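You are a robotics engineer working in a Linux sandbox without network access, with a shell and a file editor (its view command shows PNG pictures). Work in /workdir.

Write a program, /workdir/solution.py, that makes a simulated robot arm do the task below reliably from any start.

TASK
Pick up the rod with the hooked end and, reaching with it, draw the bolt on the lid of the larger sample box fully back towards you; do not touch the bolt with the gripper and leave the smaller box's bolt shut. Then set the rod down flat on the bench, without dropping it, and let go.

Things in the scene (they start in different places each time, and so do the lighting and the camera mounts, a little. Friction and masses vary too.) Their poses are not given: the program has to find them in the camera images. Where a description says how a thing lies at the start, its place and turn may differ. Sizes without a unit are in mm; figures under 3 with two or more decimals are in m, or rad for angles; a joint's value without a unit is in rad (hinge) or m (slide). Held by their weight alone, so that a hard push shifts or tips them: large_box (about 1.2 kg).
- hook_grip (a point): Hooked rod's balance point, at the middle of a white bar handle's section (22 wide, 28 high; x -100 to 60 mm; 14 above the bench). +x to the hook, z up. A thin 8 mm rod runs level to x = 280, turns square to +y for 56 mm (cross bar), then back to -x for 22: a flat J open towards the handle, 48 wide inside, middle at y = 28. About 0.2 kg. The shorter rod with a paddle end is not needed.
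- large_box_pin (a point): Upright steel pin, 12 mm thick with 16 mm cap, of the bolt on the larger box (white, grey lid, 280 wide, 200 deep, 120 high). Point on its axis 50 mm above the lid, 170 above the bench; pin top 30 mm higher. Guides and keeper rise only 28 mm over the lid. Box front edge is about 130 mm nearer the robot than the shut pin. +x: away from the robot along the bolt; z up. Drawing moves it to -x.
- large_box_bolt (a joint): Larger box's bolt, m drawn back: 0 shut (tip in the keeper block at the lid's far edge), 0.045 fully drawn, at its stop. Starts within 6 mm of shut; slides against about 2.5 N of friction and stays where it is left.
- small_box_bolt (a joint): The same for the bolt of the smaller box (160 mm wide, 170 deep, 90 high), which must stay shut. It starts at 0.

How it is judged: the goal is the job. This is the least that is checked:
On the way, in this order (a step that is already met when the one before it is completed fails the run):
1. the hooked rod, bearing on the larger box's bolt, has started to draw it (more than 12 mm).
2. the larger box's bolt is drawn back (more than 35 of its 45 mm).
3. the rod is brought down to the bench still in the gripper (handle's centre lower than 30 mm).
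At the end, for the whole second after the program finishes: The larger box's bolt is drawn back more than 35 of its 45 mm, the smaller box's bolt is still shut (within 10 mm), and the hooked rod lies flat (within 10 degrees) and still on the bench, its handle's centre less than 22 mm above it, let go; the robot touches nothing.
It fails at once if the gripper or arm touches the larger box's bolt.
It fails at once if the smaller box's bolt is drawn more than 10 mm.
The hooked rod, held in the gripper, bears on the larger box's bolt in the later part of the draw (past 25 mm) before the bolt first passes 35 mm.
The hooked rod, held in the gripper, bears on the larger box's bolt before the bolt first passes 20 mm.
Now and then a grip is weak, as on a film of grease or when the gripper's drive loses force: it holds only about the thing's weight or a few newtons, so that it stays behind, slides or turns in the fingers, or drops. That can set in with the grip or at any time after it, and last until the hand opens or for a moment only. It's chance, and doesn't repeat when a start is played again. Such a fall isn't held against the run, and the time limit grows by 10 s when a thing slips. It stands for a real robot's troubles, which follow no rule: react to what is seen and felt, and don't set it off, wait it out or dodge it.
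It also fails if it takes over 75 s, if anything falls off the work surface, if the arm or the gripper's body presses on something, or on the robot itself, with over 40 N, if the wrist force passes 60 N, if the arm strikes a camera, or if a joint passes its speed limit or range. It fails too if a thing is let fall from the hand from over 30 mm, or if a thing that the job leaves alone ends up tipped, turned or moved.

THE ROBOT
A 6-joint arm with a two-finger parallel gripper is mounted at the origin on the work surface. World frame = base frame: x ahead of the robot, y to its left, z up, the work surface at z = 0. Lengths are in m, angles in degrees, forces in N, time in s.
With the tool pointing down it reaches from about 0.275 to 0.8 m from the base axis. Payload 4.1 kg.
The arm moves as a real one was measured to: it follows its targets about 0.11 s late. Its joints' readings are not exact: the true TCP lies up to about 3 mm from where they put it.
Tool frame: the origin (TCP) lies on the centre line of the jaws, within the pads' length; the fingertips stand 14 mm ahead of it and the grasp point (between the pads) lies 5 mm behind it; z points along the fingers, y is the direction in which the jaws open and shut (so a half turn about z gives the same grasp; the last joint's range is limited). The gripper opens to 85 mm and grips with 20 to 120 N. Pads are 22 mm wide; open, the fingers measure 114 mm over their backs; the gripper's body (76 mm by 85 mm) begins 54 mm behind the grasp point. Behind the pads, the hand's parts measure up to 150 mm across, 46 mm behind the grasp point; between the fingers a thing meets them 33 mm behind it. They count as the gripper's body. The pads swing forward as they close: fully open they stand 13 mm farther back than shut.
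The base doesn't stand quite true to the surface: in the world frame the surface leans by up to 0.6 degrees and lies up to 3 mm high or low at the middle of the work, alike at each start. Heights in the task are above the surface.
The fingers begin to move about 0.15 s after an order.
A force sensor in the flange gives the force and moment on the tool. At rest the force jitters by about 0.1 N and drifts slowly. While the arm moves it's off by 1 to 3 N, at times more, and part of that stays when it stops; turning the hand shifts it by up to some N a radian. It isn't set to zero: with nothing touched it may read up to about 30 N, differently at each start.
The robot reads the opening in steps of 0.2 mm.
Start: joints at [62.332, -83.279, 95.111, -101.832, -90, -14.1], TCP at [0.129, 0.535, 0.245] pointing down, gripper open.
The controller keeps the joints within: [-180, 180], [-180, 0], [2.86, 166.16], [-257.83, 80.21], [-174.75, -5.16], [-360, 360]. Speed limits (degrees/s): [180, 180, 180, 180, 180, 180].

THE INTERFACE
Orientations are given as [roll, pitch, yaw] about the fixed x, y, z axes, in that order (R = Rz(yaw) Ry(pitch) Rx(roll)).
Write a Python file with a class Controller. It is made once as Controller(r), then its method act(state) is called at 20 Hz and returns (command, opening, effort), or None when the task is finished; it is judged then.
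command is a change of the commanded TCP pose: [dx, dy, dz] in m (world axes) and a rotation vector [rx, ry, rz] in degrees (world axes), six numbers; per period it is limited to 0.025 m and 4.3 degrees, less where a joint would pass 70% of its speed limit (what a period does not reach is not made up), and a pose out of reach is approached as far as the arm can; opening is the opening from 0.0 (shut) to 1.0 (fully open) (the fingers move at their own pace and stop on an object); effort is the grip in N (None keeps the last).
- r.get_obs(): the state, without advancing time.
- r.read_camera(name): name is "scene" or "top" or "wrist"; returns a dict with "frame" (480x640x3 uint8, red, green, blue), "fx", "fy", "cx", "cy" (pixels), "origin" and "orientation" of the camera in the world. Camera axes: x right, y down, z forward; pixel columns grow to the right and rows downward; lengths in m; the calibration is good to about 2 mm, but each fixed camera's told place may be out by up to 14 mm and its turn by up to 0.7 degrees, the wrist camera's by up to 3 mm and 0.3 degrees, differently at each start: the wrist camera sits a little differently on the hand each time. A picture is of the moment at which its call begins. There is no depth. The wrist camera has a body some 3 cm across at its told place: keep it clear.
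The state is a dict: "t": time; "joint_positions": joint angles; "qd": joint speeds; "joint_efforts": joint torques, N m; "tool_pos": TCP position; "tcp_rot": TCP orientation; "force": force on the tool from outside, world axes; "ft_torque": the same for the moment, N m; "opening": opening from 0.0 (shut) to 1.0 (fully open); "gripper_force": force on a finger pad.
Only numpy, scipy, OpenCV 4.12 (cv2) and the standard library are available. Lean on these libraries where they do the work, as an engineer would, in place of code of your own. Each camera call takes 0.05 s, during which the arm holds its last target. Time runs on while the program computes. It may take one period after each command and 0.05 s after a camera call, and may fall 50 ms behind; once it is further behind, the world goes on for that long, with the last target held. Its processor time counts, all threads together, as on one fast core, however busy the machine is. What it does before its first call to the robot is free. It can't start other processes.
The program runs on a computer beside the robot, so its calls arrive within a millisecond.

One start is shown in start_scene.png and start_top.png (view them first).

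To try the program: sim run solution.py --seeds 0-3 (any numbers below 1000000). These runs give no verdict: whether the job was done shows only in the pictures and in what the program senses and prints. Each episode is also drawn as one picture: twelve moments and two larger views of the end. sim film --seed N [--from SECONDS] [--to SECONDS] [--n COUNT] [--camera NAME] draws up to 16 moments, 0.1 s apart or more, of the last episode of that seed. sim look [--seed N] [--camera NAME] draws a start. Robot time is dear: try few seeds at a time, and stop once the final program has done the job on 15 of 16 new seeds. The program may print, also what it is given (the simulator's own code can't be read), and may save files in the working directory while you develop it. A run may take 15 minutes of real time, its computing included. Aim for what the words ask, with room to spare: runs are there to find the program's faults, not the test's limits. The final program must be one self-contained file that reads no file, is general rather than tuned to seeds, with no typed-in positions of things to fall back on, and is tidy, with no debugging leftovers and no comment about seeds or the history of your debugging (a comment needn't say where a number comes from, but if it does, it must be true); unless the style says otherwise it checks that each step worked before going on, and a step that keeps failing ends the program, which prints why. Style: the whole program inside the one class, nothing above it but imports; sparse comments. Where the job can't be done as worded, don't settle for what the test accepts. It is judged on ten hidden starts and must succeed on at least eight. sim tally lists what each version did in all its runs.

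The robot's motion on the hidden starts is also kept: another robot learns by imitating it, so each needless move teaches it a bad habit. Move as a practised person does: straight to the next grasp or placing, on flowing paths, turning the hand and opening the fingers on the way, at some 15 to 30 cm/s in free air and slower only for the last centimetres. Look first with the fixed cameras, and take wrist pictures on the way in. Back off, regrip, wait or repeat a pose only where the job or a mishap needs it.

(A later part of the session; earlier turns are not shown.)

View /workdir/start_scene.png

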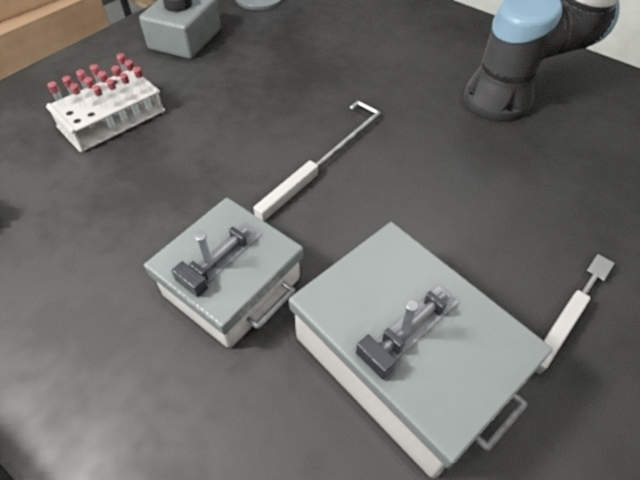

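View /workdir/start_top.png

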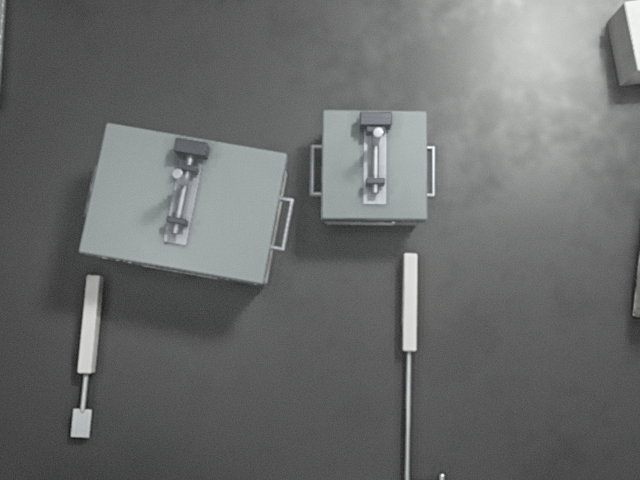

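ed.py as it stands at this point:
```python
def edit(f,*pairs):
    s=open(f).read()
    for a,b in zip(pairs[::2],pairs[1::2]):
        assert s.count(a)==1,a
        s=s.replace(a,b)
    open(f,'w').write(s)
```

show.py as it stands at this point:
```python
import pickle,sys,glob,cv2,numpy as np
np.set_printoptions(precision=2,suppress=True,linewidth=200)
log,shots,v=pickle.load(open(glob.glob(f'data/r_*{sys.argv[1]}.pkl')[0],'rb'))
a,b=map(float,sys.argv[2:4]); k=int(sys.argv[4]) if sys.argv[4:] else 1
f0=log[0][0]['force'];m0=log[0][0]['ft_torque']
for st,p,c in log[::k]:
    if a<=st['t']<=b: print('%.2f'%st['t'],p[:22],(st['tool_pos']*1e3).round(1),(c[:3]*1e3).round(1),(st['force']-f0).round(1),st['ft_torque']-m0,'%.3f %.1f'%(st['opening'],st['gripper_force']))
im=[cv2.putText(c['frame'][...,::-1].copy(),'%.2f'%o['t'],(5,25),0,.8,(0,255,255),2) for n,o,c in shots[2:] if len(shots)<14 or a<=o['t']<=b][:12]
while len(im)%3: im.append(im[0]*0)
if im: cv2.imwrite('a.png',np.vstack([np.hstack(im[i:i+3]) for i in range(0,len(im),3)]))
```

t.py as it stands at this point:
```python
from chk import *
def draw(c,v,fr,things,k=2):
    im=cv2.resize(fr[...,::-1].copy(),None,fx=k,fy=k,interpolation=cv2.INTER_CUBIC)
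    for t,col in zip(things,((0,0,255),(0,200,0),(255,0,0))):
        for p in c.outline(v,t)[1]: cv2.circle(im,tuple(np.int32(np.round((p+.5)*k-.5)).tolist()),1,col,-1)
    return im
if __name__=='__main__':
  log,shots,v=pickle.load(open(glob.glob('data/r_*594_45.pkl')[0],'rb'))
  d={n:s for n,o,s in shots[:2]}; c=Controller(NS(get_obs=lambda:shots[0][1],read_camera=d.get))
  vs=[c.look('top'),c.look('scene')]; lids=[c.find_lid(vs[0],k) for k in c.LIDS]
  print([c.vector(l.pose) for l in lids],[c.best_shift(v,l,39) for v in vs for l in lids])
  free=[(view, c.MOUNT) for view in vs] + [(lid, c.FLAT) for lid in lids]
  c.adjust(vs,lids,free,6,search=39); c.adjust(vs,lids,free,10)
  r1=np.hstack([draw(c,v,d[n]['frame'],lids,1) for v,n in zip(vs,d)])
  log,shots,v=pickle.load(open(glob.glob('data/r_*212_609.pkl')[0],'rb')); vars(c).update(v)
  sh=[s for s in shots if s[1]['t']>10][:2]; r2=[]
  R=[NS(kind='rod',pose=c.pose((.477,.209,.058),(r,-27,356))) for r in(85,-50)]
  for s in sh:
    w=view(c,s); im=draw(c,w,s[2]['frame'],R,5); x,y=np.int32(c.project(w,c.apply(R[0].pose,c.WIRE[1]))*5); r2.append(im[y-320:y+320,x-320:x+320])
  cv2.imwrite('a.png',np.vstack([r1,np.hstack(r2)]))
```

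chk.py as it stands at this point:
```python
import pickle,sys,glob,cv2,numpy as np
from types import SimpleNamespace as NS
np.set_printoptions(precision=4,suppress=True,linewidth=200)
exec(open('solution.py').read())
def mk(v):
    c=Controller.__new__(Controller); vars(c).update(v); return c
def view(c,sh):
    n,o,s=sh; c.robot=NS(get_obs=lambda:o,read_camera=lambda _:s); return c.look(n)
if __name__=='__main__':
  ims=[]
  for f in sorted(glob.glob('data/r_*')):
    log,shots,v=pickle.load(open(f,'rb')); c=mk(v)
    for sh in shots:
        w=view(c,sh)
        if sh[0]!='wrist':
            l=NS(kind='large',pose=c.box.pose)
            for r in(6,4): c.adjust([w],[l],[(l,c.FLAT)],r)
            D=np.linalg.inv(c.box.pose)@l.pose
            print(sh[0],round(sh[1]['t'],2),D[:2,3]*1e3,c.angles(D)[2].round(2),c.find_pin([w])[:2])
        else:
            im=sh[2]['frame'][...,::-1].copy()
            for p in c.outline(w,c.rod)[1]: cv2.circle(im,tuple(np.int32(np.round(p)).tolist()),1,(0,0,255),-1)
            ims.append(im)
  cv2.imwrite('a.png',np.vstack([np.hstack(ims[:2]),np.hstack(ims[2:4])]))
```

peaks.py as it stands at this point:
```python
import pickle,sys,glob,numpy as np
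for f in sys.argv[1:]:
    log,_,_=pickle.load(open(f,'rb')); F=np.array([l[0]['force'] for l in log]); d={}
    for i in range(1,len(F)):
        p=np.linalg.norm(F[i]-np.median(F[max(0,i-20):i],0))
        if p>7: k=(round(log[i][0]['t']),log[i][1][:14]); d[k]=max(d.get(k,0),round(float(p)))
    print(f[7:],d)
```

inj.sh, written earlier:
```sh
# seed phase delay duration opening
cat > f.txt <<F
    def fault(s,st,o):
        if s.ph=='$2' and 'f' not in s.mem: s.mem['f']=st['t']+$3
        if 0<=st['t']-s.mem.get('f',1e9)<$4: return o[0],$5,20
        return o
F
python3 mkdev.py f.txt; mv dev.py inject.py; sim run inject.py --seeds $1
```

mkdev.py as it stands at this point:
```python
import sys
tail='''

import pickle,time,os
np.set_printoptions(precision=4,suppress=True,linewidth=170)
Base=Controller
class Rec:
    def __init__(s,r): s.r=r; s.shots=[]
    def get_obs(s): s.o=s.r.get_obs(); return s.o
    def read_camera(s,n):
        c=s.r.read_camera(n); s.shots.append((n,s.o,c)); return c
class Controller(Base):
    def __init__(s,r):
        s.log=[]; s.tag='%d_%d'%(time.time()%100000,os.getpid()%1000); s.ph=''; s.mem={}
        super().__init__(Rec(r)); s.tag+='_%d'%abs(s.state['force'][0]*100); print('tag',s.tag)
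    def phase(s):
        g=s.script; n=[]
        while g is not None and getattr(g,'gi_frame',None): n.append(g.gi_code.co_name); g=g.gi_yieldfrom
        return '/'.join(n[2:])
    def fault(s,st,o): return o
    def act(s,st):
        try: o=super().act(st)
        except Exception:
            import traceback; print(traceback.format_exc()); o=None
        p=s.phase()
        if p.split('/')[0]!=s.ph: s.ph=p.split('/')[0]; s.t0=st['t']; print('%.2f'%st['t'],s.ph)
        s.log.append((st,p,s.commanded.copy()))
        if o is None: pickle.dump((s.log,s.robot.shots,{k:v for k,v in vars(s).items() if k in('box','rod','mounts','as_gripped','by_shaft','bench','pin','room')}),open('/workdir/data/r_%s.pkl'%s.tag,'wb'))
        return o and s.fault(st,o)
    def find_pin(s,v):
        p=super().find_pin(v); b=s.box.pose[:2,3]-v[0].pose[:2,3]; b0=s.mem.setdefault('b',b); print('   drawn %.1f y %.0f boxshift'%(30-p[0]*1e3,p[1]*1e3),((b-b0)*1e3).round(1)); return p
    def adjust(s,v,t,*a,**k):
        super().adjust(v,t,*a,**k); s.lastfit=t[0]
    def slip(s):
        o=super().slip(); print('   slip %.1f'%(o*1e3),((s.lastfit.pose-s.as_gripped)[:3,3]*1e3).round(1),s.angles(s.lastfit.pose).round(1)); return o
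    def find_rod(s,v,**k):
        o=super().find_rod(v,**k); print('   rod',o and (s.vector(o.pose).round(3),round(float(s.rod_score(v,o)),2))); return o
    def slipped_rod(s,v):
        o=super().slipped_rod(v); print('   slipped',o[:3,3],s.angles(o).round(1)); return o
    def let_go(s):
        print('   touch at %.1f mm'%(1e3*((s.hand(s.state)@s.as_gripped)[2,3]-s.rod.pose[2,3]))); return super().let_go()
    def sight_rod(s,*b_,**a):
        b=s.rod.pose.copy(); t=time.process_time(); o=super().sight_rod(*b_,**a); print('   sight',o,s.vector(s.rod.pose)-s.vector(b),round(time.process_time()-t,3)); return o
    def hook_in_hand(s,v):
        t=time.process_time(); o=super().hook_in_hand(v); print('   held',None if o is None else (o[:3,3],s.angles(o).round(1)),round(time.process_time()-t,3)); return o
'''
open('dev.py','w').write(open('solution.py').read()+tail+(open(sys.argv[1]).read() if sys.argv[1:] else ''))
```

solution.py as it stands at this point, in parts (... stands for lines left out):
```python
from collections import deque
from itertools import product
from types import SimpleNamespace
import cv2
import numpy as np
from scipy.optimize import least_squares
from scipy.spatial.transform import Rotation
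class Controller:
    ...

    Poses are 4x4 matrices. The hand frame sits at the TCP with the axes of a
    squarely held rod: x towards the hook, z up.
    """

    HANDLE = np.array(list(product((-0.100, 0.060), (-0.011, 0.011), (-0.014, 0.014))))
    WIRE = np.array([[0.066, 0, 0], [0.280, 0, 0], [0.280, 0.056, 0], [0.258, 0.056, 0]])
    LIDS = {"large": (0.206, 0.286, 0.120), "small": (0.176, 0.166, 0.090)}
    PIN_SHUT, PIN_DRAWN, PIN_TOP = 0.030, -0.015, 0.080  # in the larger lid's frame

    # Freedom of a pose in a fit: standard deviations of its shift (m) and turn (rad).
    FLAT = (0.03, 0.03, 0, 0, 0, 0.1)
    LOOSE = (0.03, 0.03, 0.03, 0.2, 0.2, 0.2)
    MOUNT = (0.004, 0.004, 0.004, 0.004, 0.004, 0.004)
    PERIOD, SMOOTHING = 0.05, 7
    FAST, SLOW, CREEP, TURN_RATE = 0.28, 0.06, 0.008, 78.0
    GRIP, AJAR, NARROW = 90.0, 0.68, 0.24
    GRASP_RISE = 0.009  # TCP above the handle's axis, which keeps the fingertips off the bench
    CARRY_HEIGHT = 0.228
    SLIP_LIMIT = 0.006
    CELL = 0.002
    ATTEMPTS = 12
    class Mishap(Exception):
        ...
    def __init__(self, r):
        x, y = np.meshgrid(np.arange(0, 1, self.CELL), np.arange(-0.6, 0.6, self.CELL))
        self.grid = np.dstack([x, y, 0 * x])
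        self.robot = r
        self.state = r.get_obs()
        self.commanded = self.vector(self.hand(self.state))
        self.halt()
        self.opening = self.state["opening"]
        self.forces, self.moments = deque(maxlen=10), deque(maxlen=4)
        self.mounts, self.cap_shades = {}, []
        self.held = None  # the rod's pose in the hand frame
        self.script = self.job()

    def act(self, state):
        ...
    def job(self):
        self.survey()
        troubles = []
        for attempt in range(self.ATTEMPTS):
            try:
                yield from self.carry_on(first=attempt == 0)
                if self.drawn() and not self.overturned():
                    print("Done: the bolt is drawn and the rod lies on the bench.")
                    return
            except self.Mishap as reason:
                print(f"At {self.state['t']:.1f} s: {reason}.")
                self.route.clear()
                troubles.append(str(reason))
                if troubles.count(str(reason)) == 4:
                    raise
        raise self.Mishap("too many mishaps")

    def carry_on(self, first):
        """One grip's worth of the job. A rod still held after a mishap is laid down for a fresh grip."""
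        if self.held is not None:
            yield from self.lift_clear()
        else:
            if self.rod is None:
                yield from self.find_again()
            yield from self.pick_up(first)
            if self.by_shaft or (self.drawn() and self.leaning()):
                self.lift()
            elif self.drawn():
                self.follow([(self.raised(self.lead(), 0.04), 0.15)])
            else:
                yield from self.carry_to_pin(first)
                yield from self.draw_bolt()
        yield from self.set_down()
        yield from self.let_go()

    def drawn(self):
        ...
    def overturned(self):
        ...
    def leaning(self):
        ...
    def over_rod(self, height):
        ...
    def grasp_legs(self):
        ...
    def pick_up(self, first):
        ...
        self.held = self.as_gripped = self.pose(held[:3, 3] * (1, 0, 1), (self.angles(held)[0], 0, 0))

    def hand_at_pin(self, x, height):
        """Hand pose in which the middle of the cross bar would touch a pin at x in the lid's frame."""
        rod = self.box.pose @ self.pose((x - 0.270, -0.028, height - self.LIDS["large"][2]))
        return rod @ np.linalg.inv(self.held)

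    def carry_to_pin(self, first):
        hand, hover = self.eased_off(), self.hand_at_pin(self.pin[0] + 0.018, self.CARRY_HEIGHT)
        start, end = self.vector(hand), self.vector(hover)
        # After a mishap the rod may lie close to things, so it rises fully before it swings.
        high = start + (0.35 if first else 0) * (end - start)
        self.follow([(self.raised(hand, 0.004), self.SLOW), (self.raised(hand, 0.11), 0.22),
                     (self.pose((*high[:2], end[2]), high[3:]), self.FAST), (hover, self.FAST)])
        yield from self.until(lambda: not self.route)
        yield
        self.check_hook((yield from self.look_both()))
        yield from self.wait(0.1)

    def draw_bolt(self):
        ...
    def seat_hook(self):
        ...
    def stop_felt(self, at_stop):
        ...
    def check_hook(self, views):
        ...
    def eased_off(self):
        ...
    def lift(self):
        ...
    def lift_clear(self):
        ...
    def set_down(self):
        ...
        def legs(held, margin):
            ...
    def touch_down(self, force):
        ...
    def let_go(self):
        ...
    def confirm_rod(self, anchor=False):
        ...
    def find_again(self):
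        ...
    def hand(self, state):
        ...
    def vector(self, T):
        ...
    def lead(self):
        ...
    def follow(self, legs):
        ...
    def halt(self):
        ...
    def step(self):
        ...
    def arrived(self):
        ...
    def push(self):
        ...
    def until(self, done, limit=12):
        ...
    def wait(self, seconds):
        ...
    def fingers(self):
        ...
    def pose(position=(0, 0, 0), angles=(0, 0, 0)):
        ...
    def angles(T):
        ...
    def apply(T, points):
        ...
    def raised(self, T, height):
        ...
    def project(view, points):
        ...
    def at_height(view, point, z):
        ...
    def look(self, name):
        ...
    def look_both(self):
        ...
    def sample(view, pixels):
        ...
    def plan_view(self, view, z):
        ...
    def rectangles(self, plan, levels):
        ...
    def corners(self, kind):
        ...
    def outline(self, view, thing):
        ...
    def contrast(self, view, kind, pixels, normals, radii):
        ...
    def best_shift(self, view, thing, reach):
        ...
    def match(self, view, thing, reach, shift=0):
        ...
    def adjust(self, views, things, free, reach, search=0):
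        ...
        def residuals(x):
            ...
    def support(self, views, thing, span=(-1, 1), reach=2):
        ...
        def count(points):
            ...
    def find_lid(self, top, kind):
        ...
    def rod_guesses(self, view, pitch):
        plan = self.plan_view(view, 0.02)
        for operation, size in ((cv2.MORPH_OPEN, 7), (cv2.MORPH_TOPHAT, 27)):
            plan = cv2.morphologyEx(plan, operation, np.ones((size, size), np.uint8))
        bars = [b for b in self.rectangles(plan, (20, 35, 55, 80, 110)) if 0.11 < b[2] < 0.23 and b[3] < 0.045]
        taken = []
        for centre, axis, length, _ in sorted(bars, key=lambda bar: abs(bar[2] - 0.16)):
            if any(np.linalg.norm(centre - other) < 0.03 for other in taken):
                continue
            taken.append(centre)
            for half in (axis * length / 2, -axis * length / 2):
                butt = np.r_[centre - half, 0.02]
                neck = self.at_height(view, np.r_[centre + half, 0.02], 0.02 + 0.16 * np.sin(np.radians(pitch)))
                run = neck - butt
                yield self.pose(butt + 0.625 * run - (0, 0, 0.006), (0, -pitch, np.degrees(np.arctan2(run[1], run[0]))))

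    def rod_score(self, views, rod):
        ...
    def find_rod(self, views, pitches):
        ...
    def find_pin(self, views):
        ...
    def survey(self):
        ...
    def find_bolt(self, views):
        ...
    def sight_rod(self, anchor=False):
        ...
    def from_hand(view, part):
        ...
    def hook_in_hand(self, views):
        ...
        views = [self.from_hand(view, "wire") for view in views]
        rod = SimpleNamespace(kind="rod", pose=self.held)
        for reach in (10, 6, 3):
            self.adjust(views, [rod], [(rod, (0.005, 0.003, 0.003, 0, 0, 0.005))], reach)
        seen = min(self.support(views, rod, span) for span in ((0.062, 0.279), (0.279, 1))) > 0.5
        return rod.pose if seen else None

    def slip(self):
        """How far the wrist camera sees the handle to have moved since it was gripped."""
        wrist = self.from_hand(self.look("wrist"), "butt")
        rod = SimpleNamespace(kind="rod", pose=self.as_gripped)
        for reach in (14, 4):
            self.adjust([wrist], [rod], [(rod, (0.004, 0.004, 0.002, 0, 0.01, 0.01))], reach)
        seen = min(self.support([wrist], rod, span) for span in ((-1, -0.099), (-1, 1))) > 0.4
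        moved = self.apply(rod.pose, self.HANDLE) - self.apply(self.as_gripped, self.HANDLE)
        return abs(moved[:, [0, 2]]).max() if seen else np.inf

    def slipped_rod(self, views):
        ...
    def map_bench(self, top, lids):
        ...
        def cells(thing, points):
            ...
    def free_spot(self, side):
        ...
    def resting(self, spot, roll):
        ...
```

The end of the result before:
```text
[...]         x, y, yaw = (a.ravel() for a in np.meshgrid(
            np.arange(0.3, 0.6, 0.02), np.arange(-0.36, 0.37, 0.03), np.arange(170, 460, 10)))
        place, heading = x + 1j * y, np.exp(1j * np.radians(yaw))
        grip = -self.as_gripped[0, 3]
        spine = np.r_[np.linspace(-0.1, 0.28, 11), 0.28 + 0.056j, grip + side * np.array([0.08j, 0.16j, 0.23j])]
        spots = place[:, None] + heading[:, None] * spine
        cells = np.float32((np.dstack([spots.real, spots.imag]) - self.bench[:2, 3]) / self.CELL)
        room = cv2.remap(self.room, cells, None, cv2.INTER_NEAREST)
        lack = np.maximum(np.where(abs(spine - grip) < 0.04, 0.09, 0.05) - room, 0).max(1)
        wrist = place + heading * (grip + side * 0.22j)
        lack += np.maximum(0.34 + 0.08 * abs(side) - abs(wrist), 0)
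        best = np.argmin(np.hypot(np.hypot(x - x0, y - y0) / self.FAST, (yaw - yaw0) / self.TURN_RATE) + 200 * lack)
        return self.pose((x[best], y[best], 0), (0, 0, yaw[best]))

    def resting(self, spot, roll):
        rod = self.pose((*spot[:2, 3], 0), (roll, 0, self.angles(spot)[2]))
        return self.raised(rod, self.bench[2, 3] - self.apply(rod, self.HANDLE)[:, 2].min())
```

```bash
cd /workdir; python3 - <<'E'
from ed import edit
edit('solution.py','''(hover, self.FAST)])
''','''(hover, self.FAST)])
        yield from self.until(lambda: len(self.route) < 3)
        if self.slip(need_butt=False) > 1.5 * self.SLIP_LIMIT:
            raise self.Mishap("the rod hangs askew in the fingers")
''','def slip(self):','def slip(self, need_butt=True):',
'''        seen = min(self.support([wrist], rod, span) for span in ((-1, -0.099), (-1, 1))) > 0.4
''','''        seen = self.support([wrist], rod) > 0.4 and (not need_butt or self.support([wrist], rod, (-1, -0.099)) > 0.4)
''','''print("Done: the bolt is drawn and the rod lies on the bench.")''','''print(f"Done: bolt drawn {1000 * (self.PIN_SHUT - self.pin[0]):.0f} mm, rod on the bench.")''',
'''        self.held = None  # the rod's pose in the hand frame
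''','''        self.box = self.pin = self.rod = self.bench = self.room = None
        self.held = self.as_gripped = None  # the rod's pose in the hand frame, now and when gripped
        self.grip_width, self.by_shaft = 0.0, False
''','''    LIDS = {"large": (0.206, 0.286, 0.120), "small": (0.176, 0.166, 0.090)}''','''    LIDS = {"large": (0.206, 0.286, 0.120), "small": (0.176, 0.166, 0.090)}  # depth, width, height''',
'''                yield self.pose(butt + 0.625 * run - (0, 0, 0.006), (0, -pitch, np.degrees(np.arctan2(run[1], run[0]))))''',
'''                yaw = np.degrees(np.arctan2(run[1], run[0]))
                yield self.pose(butt + 0.625 * run - (0, 0, 0.006), (0, -pitch, yaw))''')
edit('mkdev.py','def slip(s)','def slip(s,**k)','super().slip()','super().slip(**k)')
E
cat > f.txt <<F
    def grasp_legs(s):
        return [(T@s.pose((0 if 'f' in s.mem else -0.04,0,0)),v) for T,v in super().grasp_legs()]
    def fault(s,st,o):
        if s.ph=='carry_to_pin' and 'f' not in s.mem: s.mem['f']=st['t']
        if 0<=st['t']-s.mem.get('f',1e9)<0.8: return o[0],0.2565,20
        return o
F
python3 mkdev.py f.txt; mv dev.py inject.py; sim run inject.py --seeds 22; bash inj.sh 21 draw_bolt 0.2 4.0 0.2572
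```

```text
seed 22: ran (30.51 s, 1.01 s of it while the program computed)
  peaks (forces smoothed over 0.04 s; joint_speed as a share of its limit): {'wrist_N': 13.2, 'joint_speed': 0.43}
  printed:
    tag 16818_313_502
       rod (array([  0.505,  -0.275,   0.017,   0.95 ,  -0.626, 171.598]), 0.92)
       drawn 3.0 y 0 boxshift [0. 0.]
    0.00 pick_up
       sight True [-0.0042 -0.0033 -0.0082  0.      0.     -0.3114] 0.023
       sight True [ 0.0015  0.0031  0.004   0.      0.     -0.0998] 0.019
    5.30 carry_to_pin
       slip 5.9 [-0.9  2.1  3.2] [-0.   1.5  0.9]
    At 7.7 s: the hand met unexpected resistance.
    7.65 lift_clear
       drawn 3.0 y 0 boxshift [ 0. -0.]
       slip 5.4 [ 2.9 -1.5  4.9] [-0.   0.3 -4. ]
       slip 5.9 [ 2.8 -1.5  5.5] [-0.   0.3 -4. ]
    7.90 set_down
       slip inf [ 3.3 -1.6  1.1] [-0.  -0.1 -3.5]
       drawn 3.0 y 0 boxshift [-0. -0.]
       slip 7.9 [ 2.7 -0.3  5.9] [-0.   1.1 -1.9]
       slipped [ 0.0389 -0.0001 -0.0245] [-0.6 20.7 -1.7]
       drawn 3.0 y 0 boxshift [0. 0.]
       slip 8.9 [ 3.  -0.2  6.9] [-0.   1.1 -1.7]
       slipped [ 0.0383 -0.0005 -0.0261] [-0.7 21.9 -1.9]
       touch at 16.8 mm
    15.71 let_go
       drawn 3.0 y 0 boxshift [-0. -0.]
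       sight True [ 0.002   0.0031  0.0002  0.      0.     -1.1292] 0.024
    17.06 pick_up
       sight True [-0.      0.0001 -0.0004  0.      0.      0.0261] 0.021
    18.61 carry_to_pin
       slip 0.7 [ 0.6  1.2 -0.5] [-0.  -0.1  0. ]
       held (array([-0.0043, -0.0004, -0.009 ]), array([-0. ,  0. ,  0.2])) 0.012
    21.46 draw_bolt
       drawn 45.5 y 0 boxshift [-0.6 -0.2]
       held (array([-0.0043,  0.0001, -0.008 ]), array([-0. ,  0. ,  0.4])) 0.012
    25.06 set_down
       slip 0.8 [ 0.8  1.2 -0.6] [-0.   0.1  0. ]
       slip 0.9 [ 0.8  1.2 -0.2] [-0.   0.  -0.1]
       touch at -0.3 mm
    27.91 let_go
       drawn 45.0 y 1 boxshift [-0.5 -0.2]
       sight True [ 0.001   0.0014 -0.0004  0.      0.      0.147 ] 0.018
    Done: bolt drawn 45 mm, rod on the bench.
    29.11 
seed 22 drawn, picture: /workdir/pics/film_38_22.png
1 run
seed 21: ran (40.14 s, 1.89 s of it while the program computed)
  peaks (forces smoothed over 0.04 s; joint_speed as a share of its limit): {'wrist_N': 23.01, 'joint_speed': 0.5}
  printed:
    tag 16848_327_746
       rod (array([  0.488,  -0.161,   0.012,   2.675,   0.433, 179.296]), 0.94)
       drawn 2.5 y 0 boxshift [0. 0.]
    0.00 pick_up
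       sight True [-0.0102 -0.0052 -0.0057  0.      0.     -0.2132] 0.022
       sight True [ 0.0016  0.0028  0.0027  0.      0.     -0.074 ] 0.016
    4.83 carry_to_pin
       slip 1.7 [-0.5  0.9 -1.3] [-0.  -0.2  0.1]
       held (array([ 0.0038,  0.001 , -0.0064]), array([-0. , -0. , -0.2])) 0.012
    7.88 draw_bolt
       drawn 8.5 y -1 boxshift [0.2 0. ]
       held None 0.016
       slip inf [0.6 3.5 0.1] [-0.  -0.   0.3]
    At 11.6 s: the rod has shifted in the fingers.
    11.58 lift_clear
       drawn 8.5 y -1 boxshift [0.2 0. ]
       slip inf [0.7 2.8 0.2] [-0.  -0.   0.7]
       slipped [ 0.0329  0.0015 -0.0174] [-0.  18.2  0. ]
    At 12.8 s: the rod slipped out of the fingers.
    12.82 find_again
       drawn 8.5 y -1 boxshift [ 0.2 -0. ]
       rod (array([  0.508,   0.184,   0.058, -47.203, -27.724, 346.524]), 0.78)
    14.68 pick_up
       sight True [ 0.0005 -0.0008 -0.0034  0.2987  0.5351 -0.6478] 0.02
    20.09 set_down
       touch at 1.1 mm
    24.39 let_go
       drawn 8.0 y 0 boxshift [ 0.2 -0. ]
       sight True [-0.0021 -0.0019  0.0004  0.      0.      1.347 ] 0.02
    25.84 pick_up
       sight True [ 0.     -0.     -0.0002  0.      0.      0.0222] 0.021
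    27.39 carry_to_pin
    At 27.9 s: the rod slipped out of the fingers.
    27.89 pick_up
       sight True [0.0006 0.001  0.0003 0.     0.     0.2324] 0.018
    29.29 carry_to_pin
       slip 6.5 [1.  1.  5.4] [-0.  -1.1 -0.2]
       held (array([ 0.0031, -0.0005, -0.0103]), array([-0.1,  0. ,  0.5])) 0.016
    31.29 draw_bolt
       drawn 44.0 y 0 boxshift [-0.3  0.1]
       held (array([ 0.0006,  0.0015, -0.0085]), array([-0.1,  0. ,  0.2])) 0.012
    34.69 set_down
       slip 0.8 [-0.   0.9 -0.6] [-0.1  0.1 -0. ]
       slip 0.2 [0.1 0.9 0.1] [-0.1 -0.  -0.2]
       touch at 0.8 mm
    37.54 let_go
       drawn 43.5 y 0 boxshift [-0.3  0.1]
       sight True [ 0.0009  0.0005  0.0007  0.      0.     -0.0381] 0.02
    Done: bolt drawn 43 mm, rod on the bench.
    38.74 
seed 21 drawn, picture: /workdir/pics/film_39_21.png
1 run
```

```bash
cd /workdir; python3 show.py 327_746 27.2 28; python3 - <<'E'
from t import *
ims=[]
for tag,a,b in(('313_502',5.4,8.0),('327_746',5,6.5),('327_746',29.3,31),('313_502',18.7,20)):
    log,shots,v=pickle.load(open(glob.glob(f'data/r_*{tag}.pkl')[0],'rb')); c=mk(v)
    for s in shots:
        if s[0]=='wrist' and a<s[1]['t']<b:
            ims.append(draw(c,c.from_hand(view(c,s),'butt'),s[2]['frame'],[NS(kind='rod',pose=c.pose((.04*(a==5.4),0,-.009)))],1))
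ims+=[ims[0]*0]*3
cv2.imwrite('a.png',np.vstack([np.hstack(ims[:3]),np.hstack(ims[3:6])]))
E
```

View /workdir/a.png

```text
27.24 pick_up/fingers [417.9 148.   20.2] [417.9 148.   20.2] [-0.7  0.5  0.5] [-0.01  0.01  0.05] 0.349 0.0
27.29 pick_up/fingers [417.9 148.   20.2] [417.9 148.   20.2] [-0.   0.9  0.6] [ 0.07 -0.06  0.03] 0.262 0.0
27.34 pick_up/fingers [418.2 148.1  20.5] [417.9 148.   20.2] [-1.8  0.3  5.8] [-0.05  0.32 -0.  ] 0.237 89.2
27.39 carry_to_pin/until [418.2 148.1  20.5] [417.9 148.   20.6] [-1.6  0.5  6.8] [ 0.03  0.36 -0.01] 0.237 89.3
27.44 carry_to_pin/until [418.2 148.1  20.5] [417.9 148.   22.2] [-1.   0.7  5.5] [0.07 0.18 0.01] 0.237 89.2
27.49 carry_to_pin/until [418.1 148.1  20.6] [417.9 148.   25.4] [-0.3  0.4 -0.9] [ 0.02 -0.06  0.1 ] 0.237 88.3
27.54 carry_to_pin/until [417.8 148.   21.1] [417.9 148.   30.2] [-1.2  0.3 -2.8] [0.04 0.05 0.03] 0.237 88.1
27.59 carry_to_pin/until [417.6 148.   22.8] [417.9 148.   36.5] [-1.2  0.5 -2.1] [0.02 0.01 0.03] 0.255 16.8
27.64 carry_to_pin/until [417.6 148.   25.9] [417.9 148.   44.4] [-0.4  0.5 -2.7] [ 0.03 -0.05  0.04] 0.255 10.0
27.69 carry_to_pin/until [417.7 148.   30.6] [417.9 148.   53.9] [-0.3  1.  -1.8] [0.01 0.02 0.05] 0.255 8.6
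27.74 carry_to_pin/until [417.7 148.   36.8] [417.9 148.   64.5] [-0.  -0.1 -1.5] [ 0.02 -0.    0.04] 0.255 6.5
27.79 carry_to_pin/until [417.8 148.   44.5] [417.9 148.   75.5] [-0.1  0.3 -1.6] [0.01 0.01 0.04] 0.240 0.0
27.84 carry_to_pin/until [417.9 148.   53.7] [417.9 148.   86.5] [-1.   0.9  0. ] [0.   0.01 0.04] 0.146 0.0
27.89 pick_up/until [418.  148.   63.8] [417.9 148.   94.9] [-1.8  1.3 -0.6] [ 0.01 -0.    0.04] 0.052 0.0
27.94 pick_up/wait [418.1 148.1  74.4] [417.9 148.  100.3] [-1.   1.2 -0.6] [0.01 0.01 0.04] 0.002 0.0
27.99 pick_up/wait [418.3 148.1  84.4] [417.9 148.  102.7] [-0.6  1.6  1.1] [0.   0.   0.03] 0.000 0.0
```

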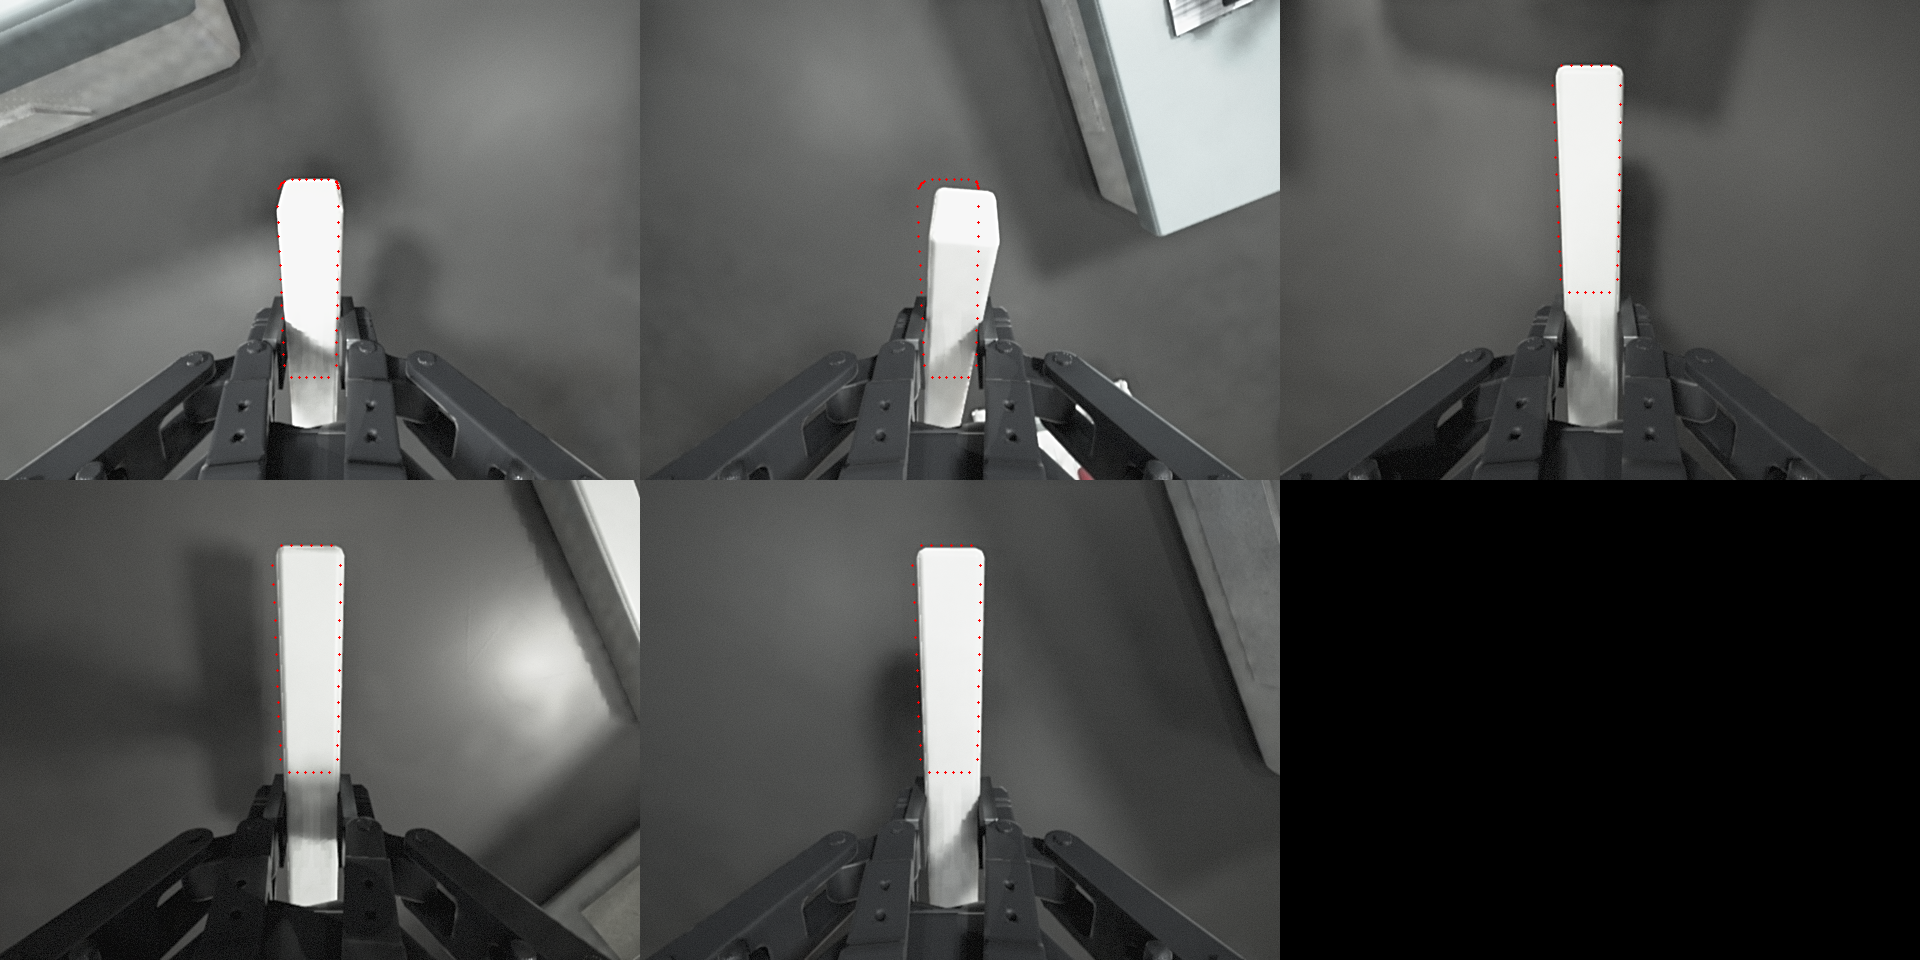

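```bash
cd /workdir; OMP_NUM_THREADS=1 python3 - <<'E'
from chk import *
D=[]
for f in sorted(glob.glob('data/r_*')):
    if any(k in f for k in('313_502','264_751','104_290','400_389','327_746')): continue
    log,shots,v=pickle.load(open(f,'rb'))
    if v.get('as_gripped') is None: continue
    c=mk(v)
    D+=[(c.from_hand(view(c,s),'butt'),v['as_gripped']) for s in shots if s[0]=='wrist' and .22<s[1]['opening']<.246 and s[1]['gripper_force']>50]
log,shots,v=pickle.load(open(glob.glob('data/r_*327_746.pkl')[0],'rb'))
D+=[(c.from_hand(view(c,s),'butt'),v['as_gripped']) for s in shots if s[0]=='wrist' and 29.3<s[1]['t']<37]
print(len(D))
def slip(w,G,R,fr):
    rod=NS(kind='rod',pose=G)
    for r in R: c.adjust([w],[rod],[(rod,fr)],r)
    m=c.apply(rod.pose,c.HANDLE)-c.apply(G,c.HANDLE)
    return abs(m[:,[0,2]]).max()*1e3 if c.support([w],rod)>.4 else 99
for R in((14,4),(9,4),(9,5,3)):
  for p in(.01,.02,.04):
    fr=(.004,.004,.002,0,p,.01)
    print(R,p,np.sort([slip(w,G,R,fr) for w,G in D])[-4:].round(1),[round(float(np.min([slip(w,c.pose(angles=(0,a,0))@G,R,fr) for w,G in D[::3]])),1) for a in(-20,-10,-6,6,10,20)])
E
```

```text
42
(14, 4) 0.01 [4.5 4.5 4.6 6.5] [16.0, 6.8, 2.5, 5.1, 2.5, 8.4]
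(14, 4) 0.02 [5.3 5.3 5.3 8.7] [19.7, 8.6, 3.3, 8.3, 3.7, 11.3]
(14, 4) 0.04 [ 5.9  6.2  6.8 11.8] [25.3, 10.3, 4.1, 9.5, 5.9, 13.1]
(9, 4) 0.01 [3.7 4.4 4.5 4.6] [10.2, 5.9, 2.6, 4.2, 2.5, 2.9]
(9, 4) 0.02 [4.3 5.2 5.2 5.3] [13.5, 6.7, 3.4, 7.6, 4.3, 3.9]
(9, 4) 0.04 [4.7 5.7 5.8 5.9] [18.5, 10.2, 4.1, 9.2, 5.2, 5.5]
(9, 5, 3) 0.01 [3.9 4.6 4.7 4.7] [12.2, 7.3, 2.8, 4.7, 2.8, 3.4]
(9, 5, 3) 0.02 [4.6 5.3 5.4 5.4] [15.5, 9.0, 3.6, 8.3, 4.8, 4.4]
(9, 5, 3) 0.04 [5.3 5.8 5.8 6.2] [20.7, 10.5, 4.3, 9.4, 5.8, 7.2]
```

```bash
cd /workdir; python3 - <<'E'
from ed import edit
edit('solution.py','for reach in (14, 4):','for reach in (9, 5, 3):','0.002, 0, 0.01, 0.01)','0.002, 0, 0.03, 0.01)',
'''        seen = self.support([wrist], rod) > 0.4 and (not need_butt or self.support([wrist], rod, (-1, -0.099)) > 0.4)
''','''        if self.support([wrist], rod) < 0.56 or (need_butt and self.support([wrist], rod, (-1, -0.099)) < 0.4):
            return np.inf
''',' if seen else np.inf','')
E
python3 -m pyflakes solution.py; awk 'length>120' solution.py; python3 mkdev.py; sim run dev.py --seeds 30-33 | grep -v -e 'drawn, pic' -e sight -e ' rod (' ; python3 peaks.py $(ls -t data/r_* | head -4)
```

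```text
seed 30: ran (18.97 s, 0.82 s of it while the program computed)
  peaks (forces smoothed over 0.04 s; joint_speed as a share of its limit): {'wrist_N': 7.79, 'joint_speed': 0.43}
  printed:
    tag 17259_417_266
       drawn 4.0 y 1 boxshift [0. 0.]
    0.00 pick_up
    5.42 carry_to_pin
       slip 0.5 [-0.1  1.   0.3] [-0.  -0.2 -0. ]
       held (array([-0.0077, -0.0022, -0.011 ]), array([-0.,  0.,  0.])) 0.014
    8.77 draw_bolt
       drawn 44.5 y 1 boxshift [-0.  0.]
       held (array([-0.005 ,  0.    , -0.0057]), array([-0. ,  0. ,  0.5])) 0.011
    12.77 set_down
       slip 4.9 [0.4 0.9 2.8] [-0. -2.  0.]
       slip 1.6 [-0.4  0.8 -1.1] [-0.  -0.3 -0. ]
       touch at 1.2 mm
    16.37 let_go
       drawn 44.0 y 0 boxshift [0.  0.1]
    Done: bolt drawn 44 mm, rod on the bench.
    17.57 
seed 31: ran (16.89 s, 0.39 s of it while the program computed)
  peaks (forces smoothed over 0.04 s; joint_speed as a share of its limit): {'wrist_N': 7.7, 'joint_speed': 0.47}
  printed:
    tag 17259_416_1258
       drawn 0.5 y 1 boxshift [0. 0.]
    0.00 pick_up
    4.64 carry_to_pin
       slip 1.8 [-0.7  2.8 -1.5] [-0.   0.3 -0.4]
       held (array([0.0021, 0.0041, 0.0018]), array([-0. ,  0. ,  0.8])) 0.019
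    7.69 draw_bolt
       drawn 44.0 y -1 boxshift [-0.4  0. ]
       held (array([ 0.0021, -0.0035, -0.0039]), array([-0.,  0.,  1.])) 0.015
    11.14 set_down
       slip 3.2 [-0.9  2.8 -1.6] [-0.  -0.9 -0.2]
       slip 2.4 [-0.8  3.  -1.1] [-0.  -0.7 -0.2]
       touch at 0.3 mm
    14.29 let_go
       drawn 44.5 y 0 boxshift [-0.6 -0. ]
    Done: bolt drawn 44 mm, rod on the bench.
    15.49 
seed 32: ran (16.95 s, 0.4 s of it while the program computed)
  peaks (forces smoothed over 0.04 s; joint_speed as a share of its limit): {'wrist_N': 7.14, 'joint_speed': 0.42}
  printed:
    tag 17259_418_497
       drawn 2.0 y -1 boxshift [0. 0.]
    0.00 pick_up
    4.95 carry_to_pin
       slip 0.8 [-0.6  0.2  0.6] [-0.  -0.2 -0.2]
       held (array([-0.0022, -0.0005, -0.0079]), array([-0. , -0. , -0.1])) 0.017
    7.85 draw_bolt
       drawn 44.5 y -2 boxshift [-0.9  0.1]
       held (array([-0.0032,  0.0002, -0.0075]), array([-0. ,  0. ,  0.5])) 0.012
    11.45 set_down
       slip 1.6 [-0.5  0.5  1.3] [-0.  -0.4 -0.2]
       slip 0.9 [-0.6  0.6  0.8] [-0.  -0.1 -0.2]
       touch at 0.5 mm
    14.35 let_go
       drawn 44.0 y -1 boxshift [-0.9  0.1]
    Done: bolt drawn 44 mm, rod on the bench.
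    15.55 
seed 33: ran (17.09 s, 0.39 s of it while the program computed)
  peaks (forces smoothed over 0.04 s; joint_speed as a share of its limit): {'wrist_N': 6.26, 'joint_speed': 0.42}
  printed:
    tag 17259_415_73
       drawn 2.5 y -1 boxshift [0. 0.]
    0.00 pick_up
    5.09 carry_to_pin
       slip 1.5 [-0.3  1.   0.8] [-0.  -0.6  0. ]
       held (array([ 0.0041,  0.0006, -0.0057]), array([-0. , -0. , -0.3])) 0.012
    8.29 draw_bolt
       drawn 44.5 y -1 boxshift [-0.9 -0. ]
       held (array([ 0.0031,  0.0012, -0.0054]), array([-0. , -0. , -0.1])) 0.015
    11.84 set_down
       slip 0.6 [-0.5  0.9 -0.1] [-0.   0.  -0.3]
       slip 0.8 [-0.6  1.  -0.7] [-0.   0.1 -0.2]
       touch at 0.7 mm
    14.49 let_go
       drawn 43.5 y 0 boxshift [-0.9  0. ]
    Done: bolt drawn 43 mm, rod on the bench.
    15.69 
4 run
17259_417_266.pkl {(13, 'set_down/until'): 7}
17259_418_497.pkl {}
17259_415_73.pkl {}
17259_416_1258.pkl {(14, 'let_go/wait'): 14}
```

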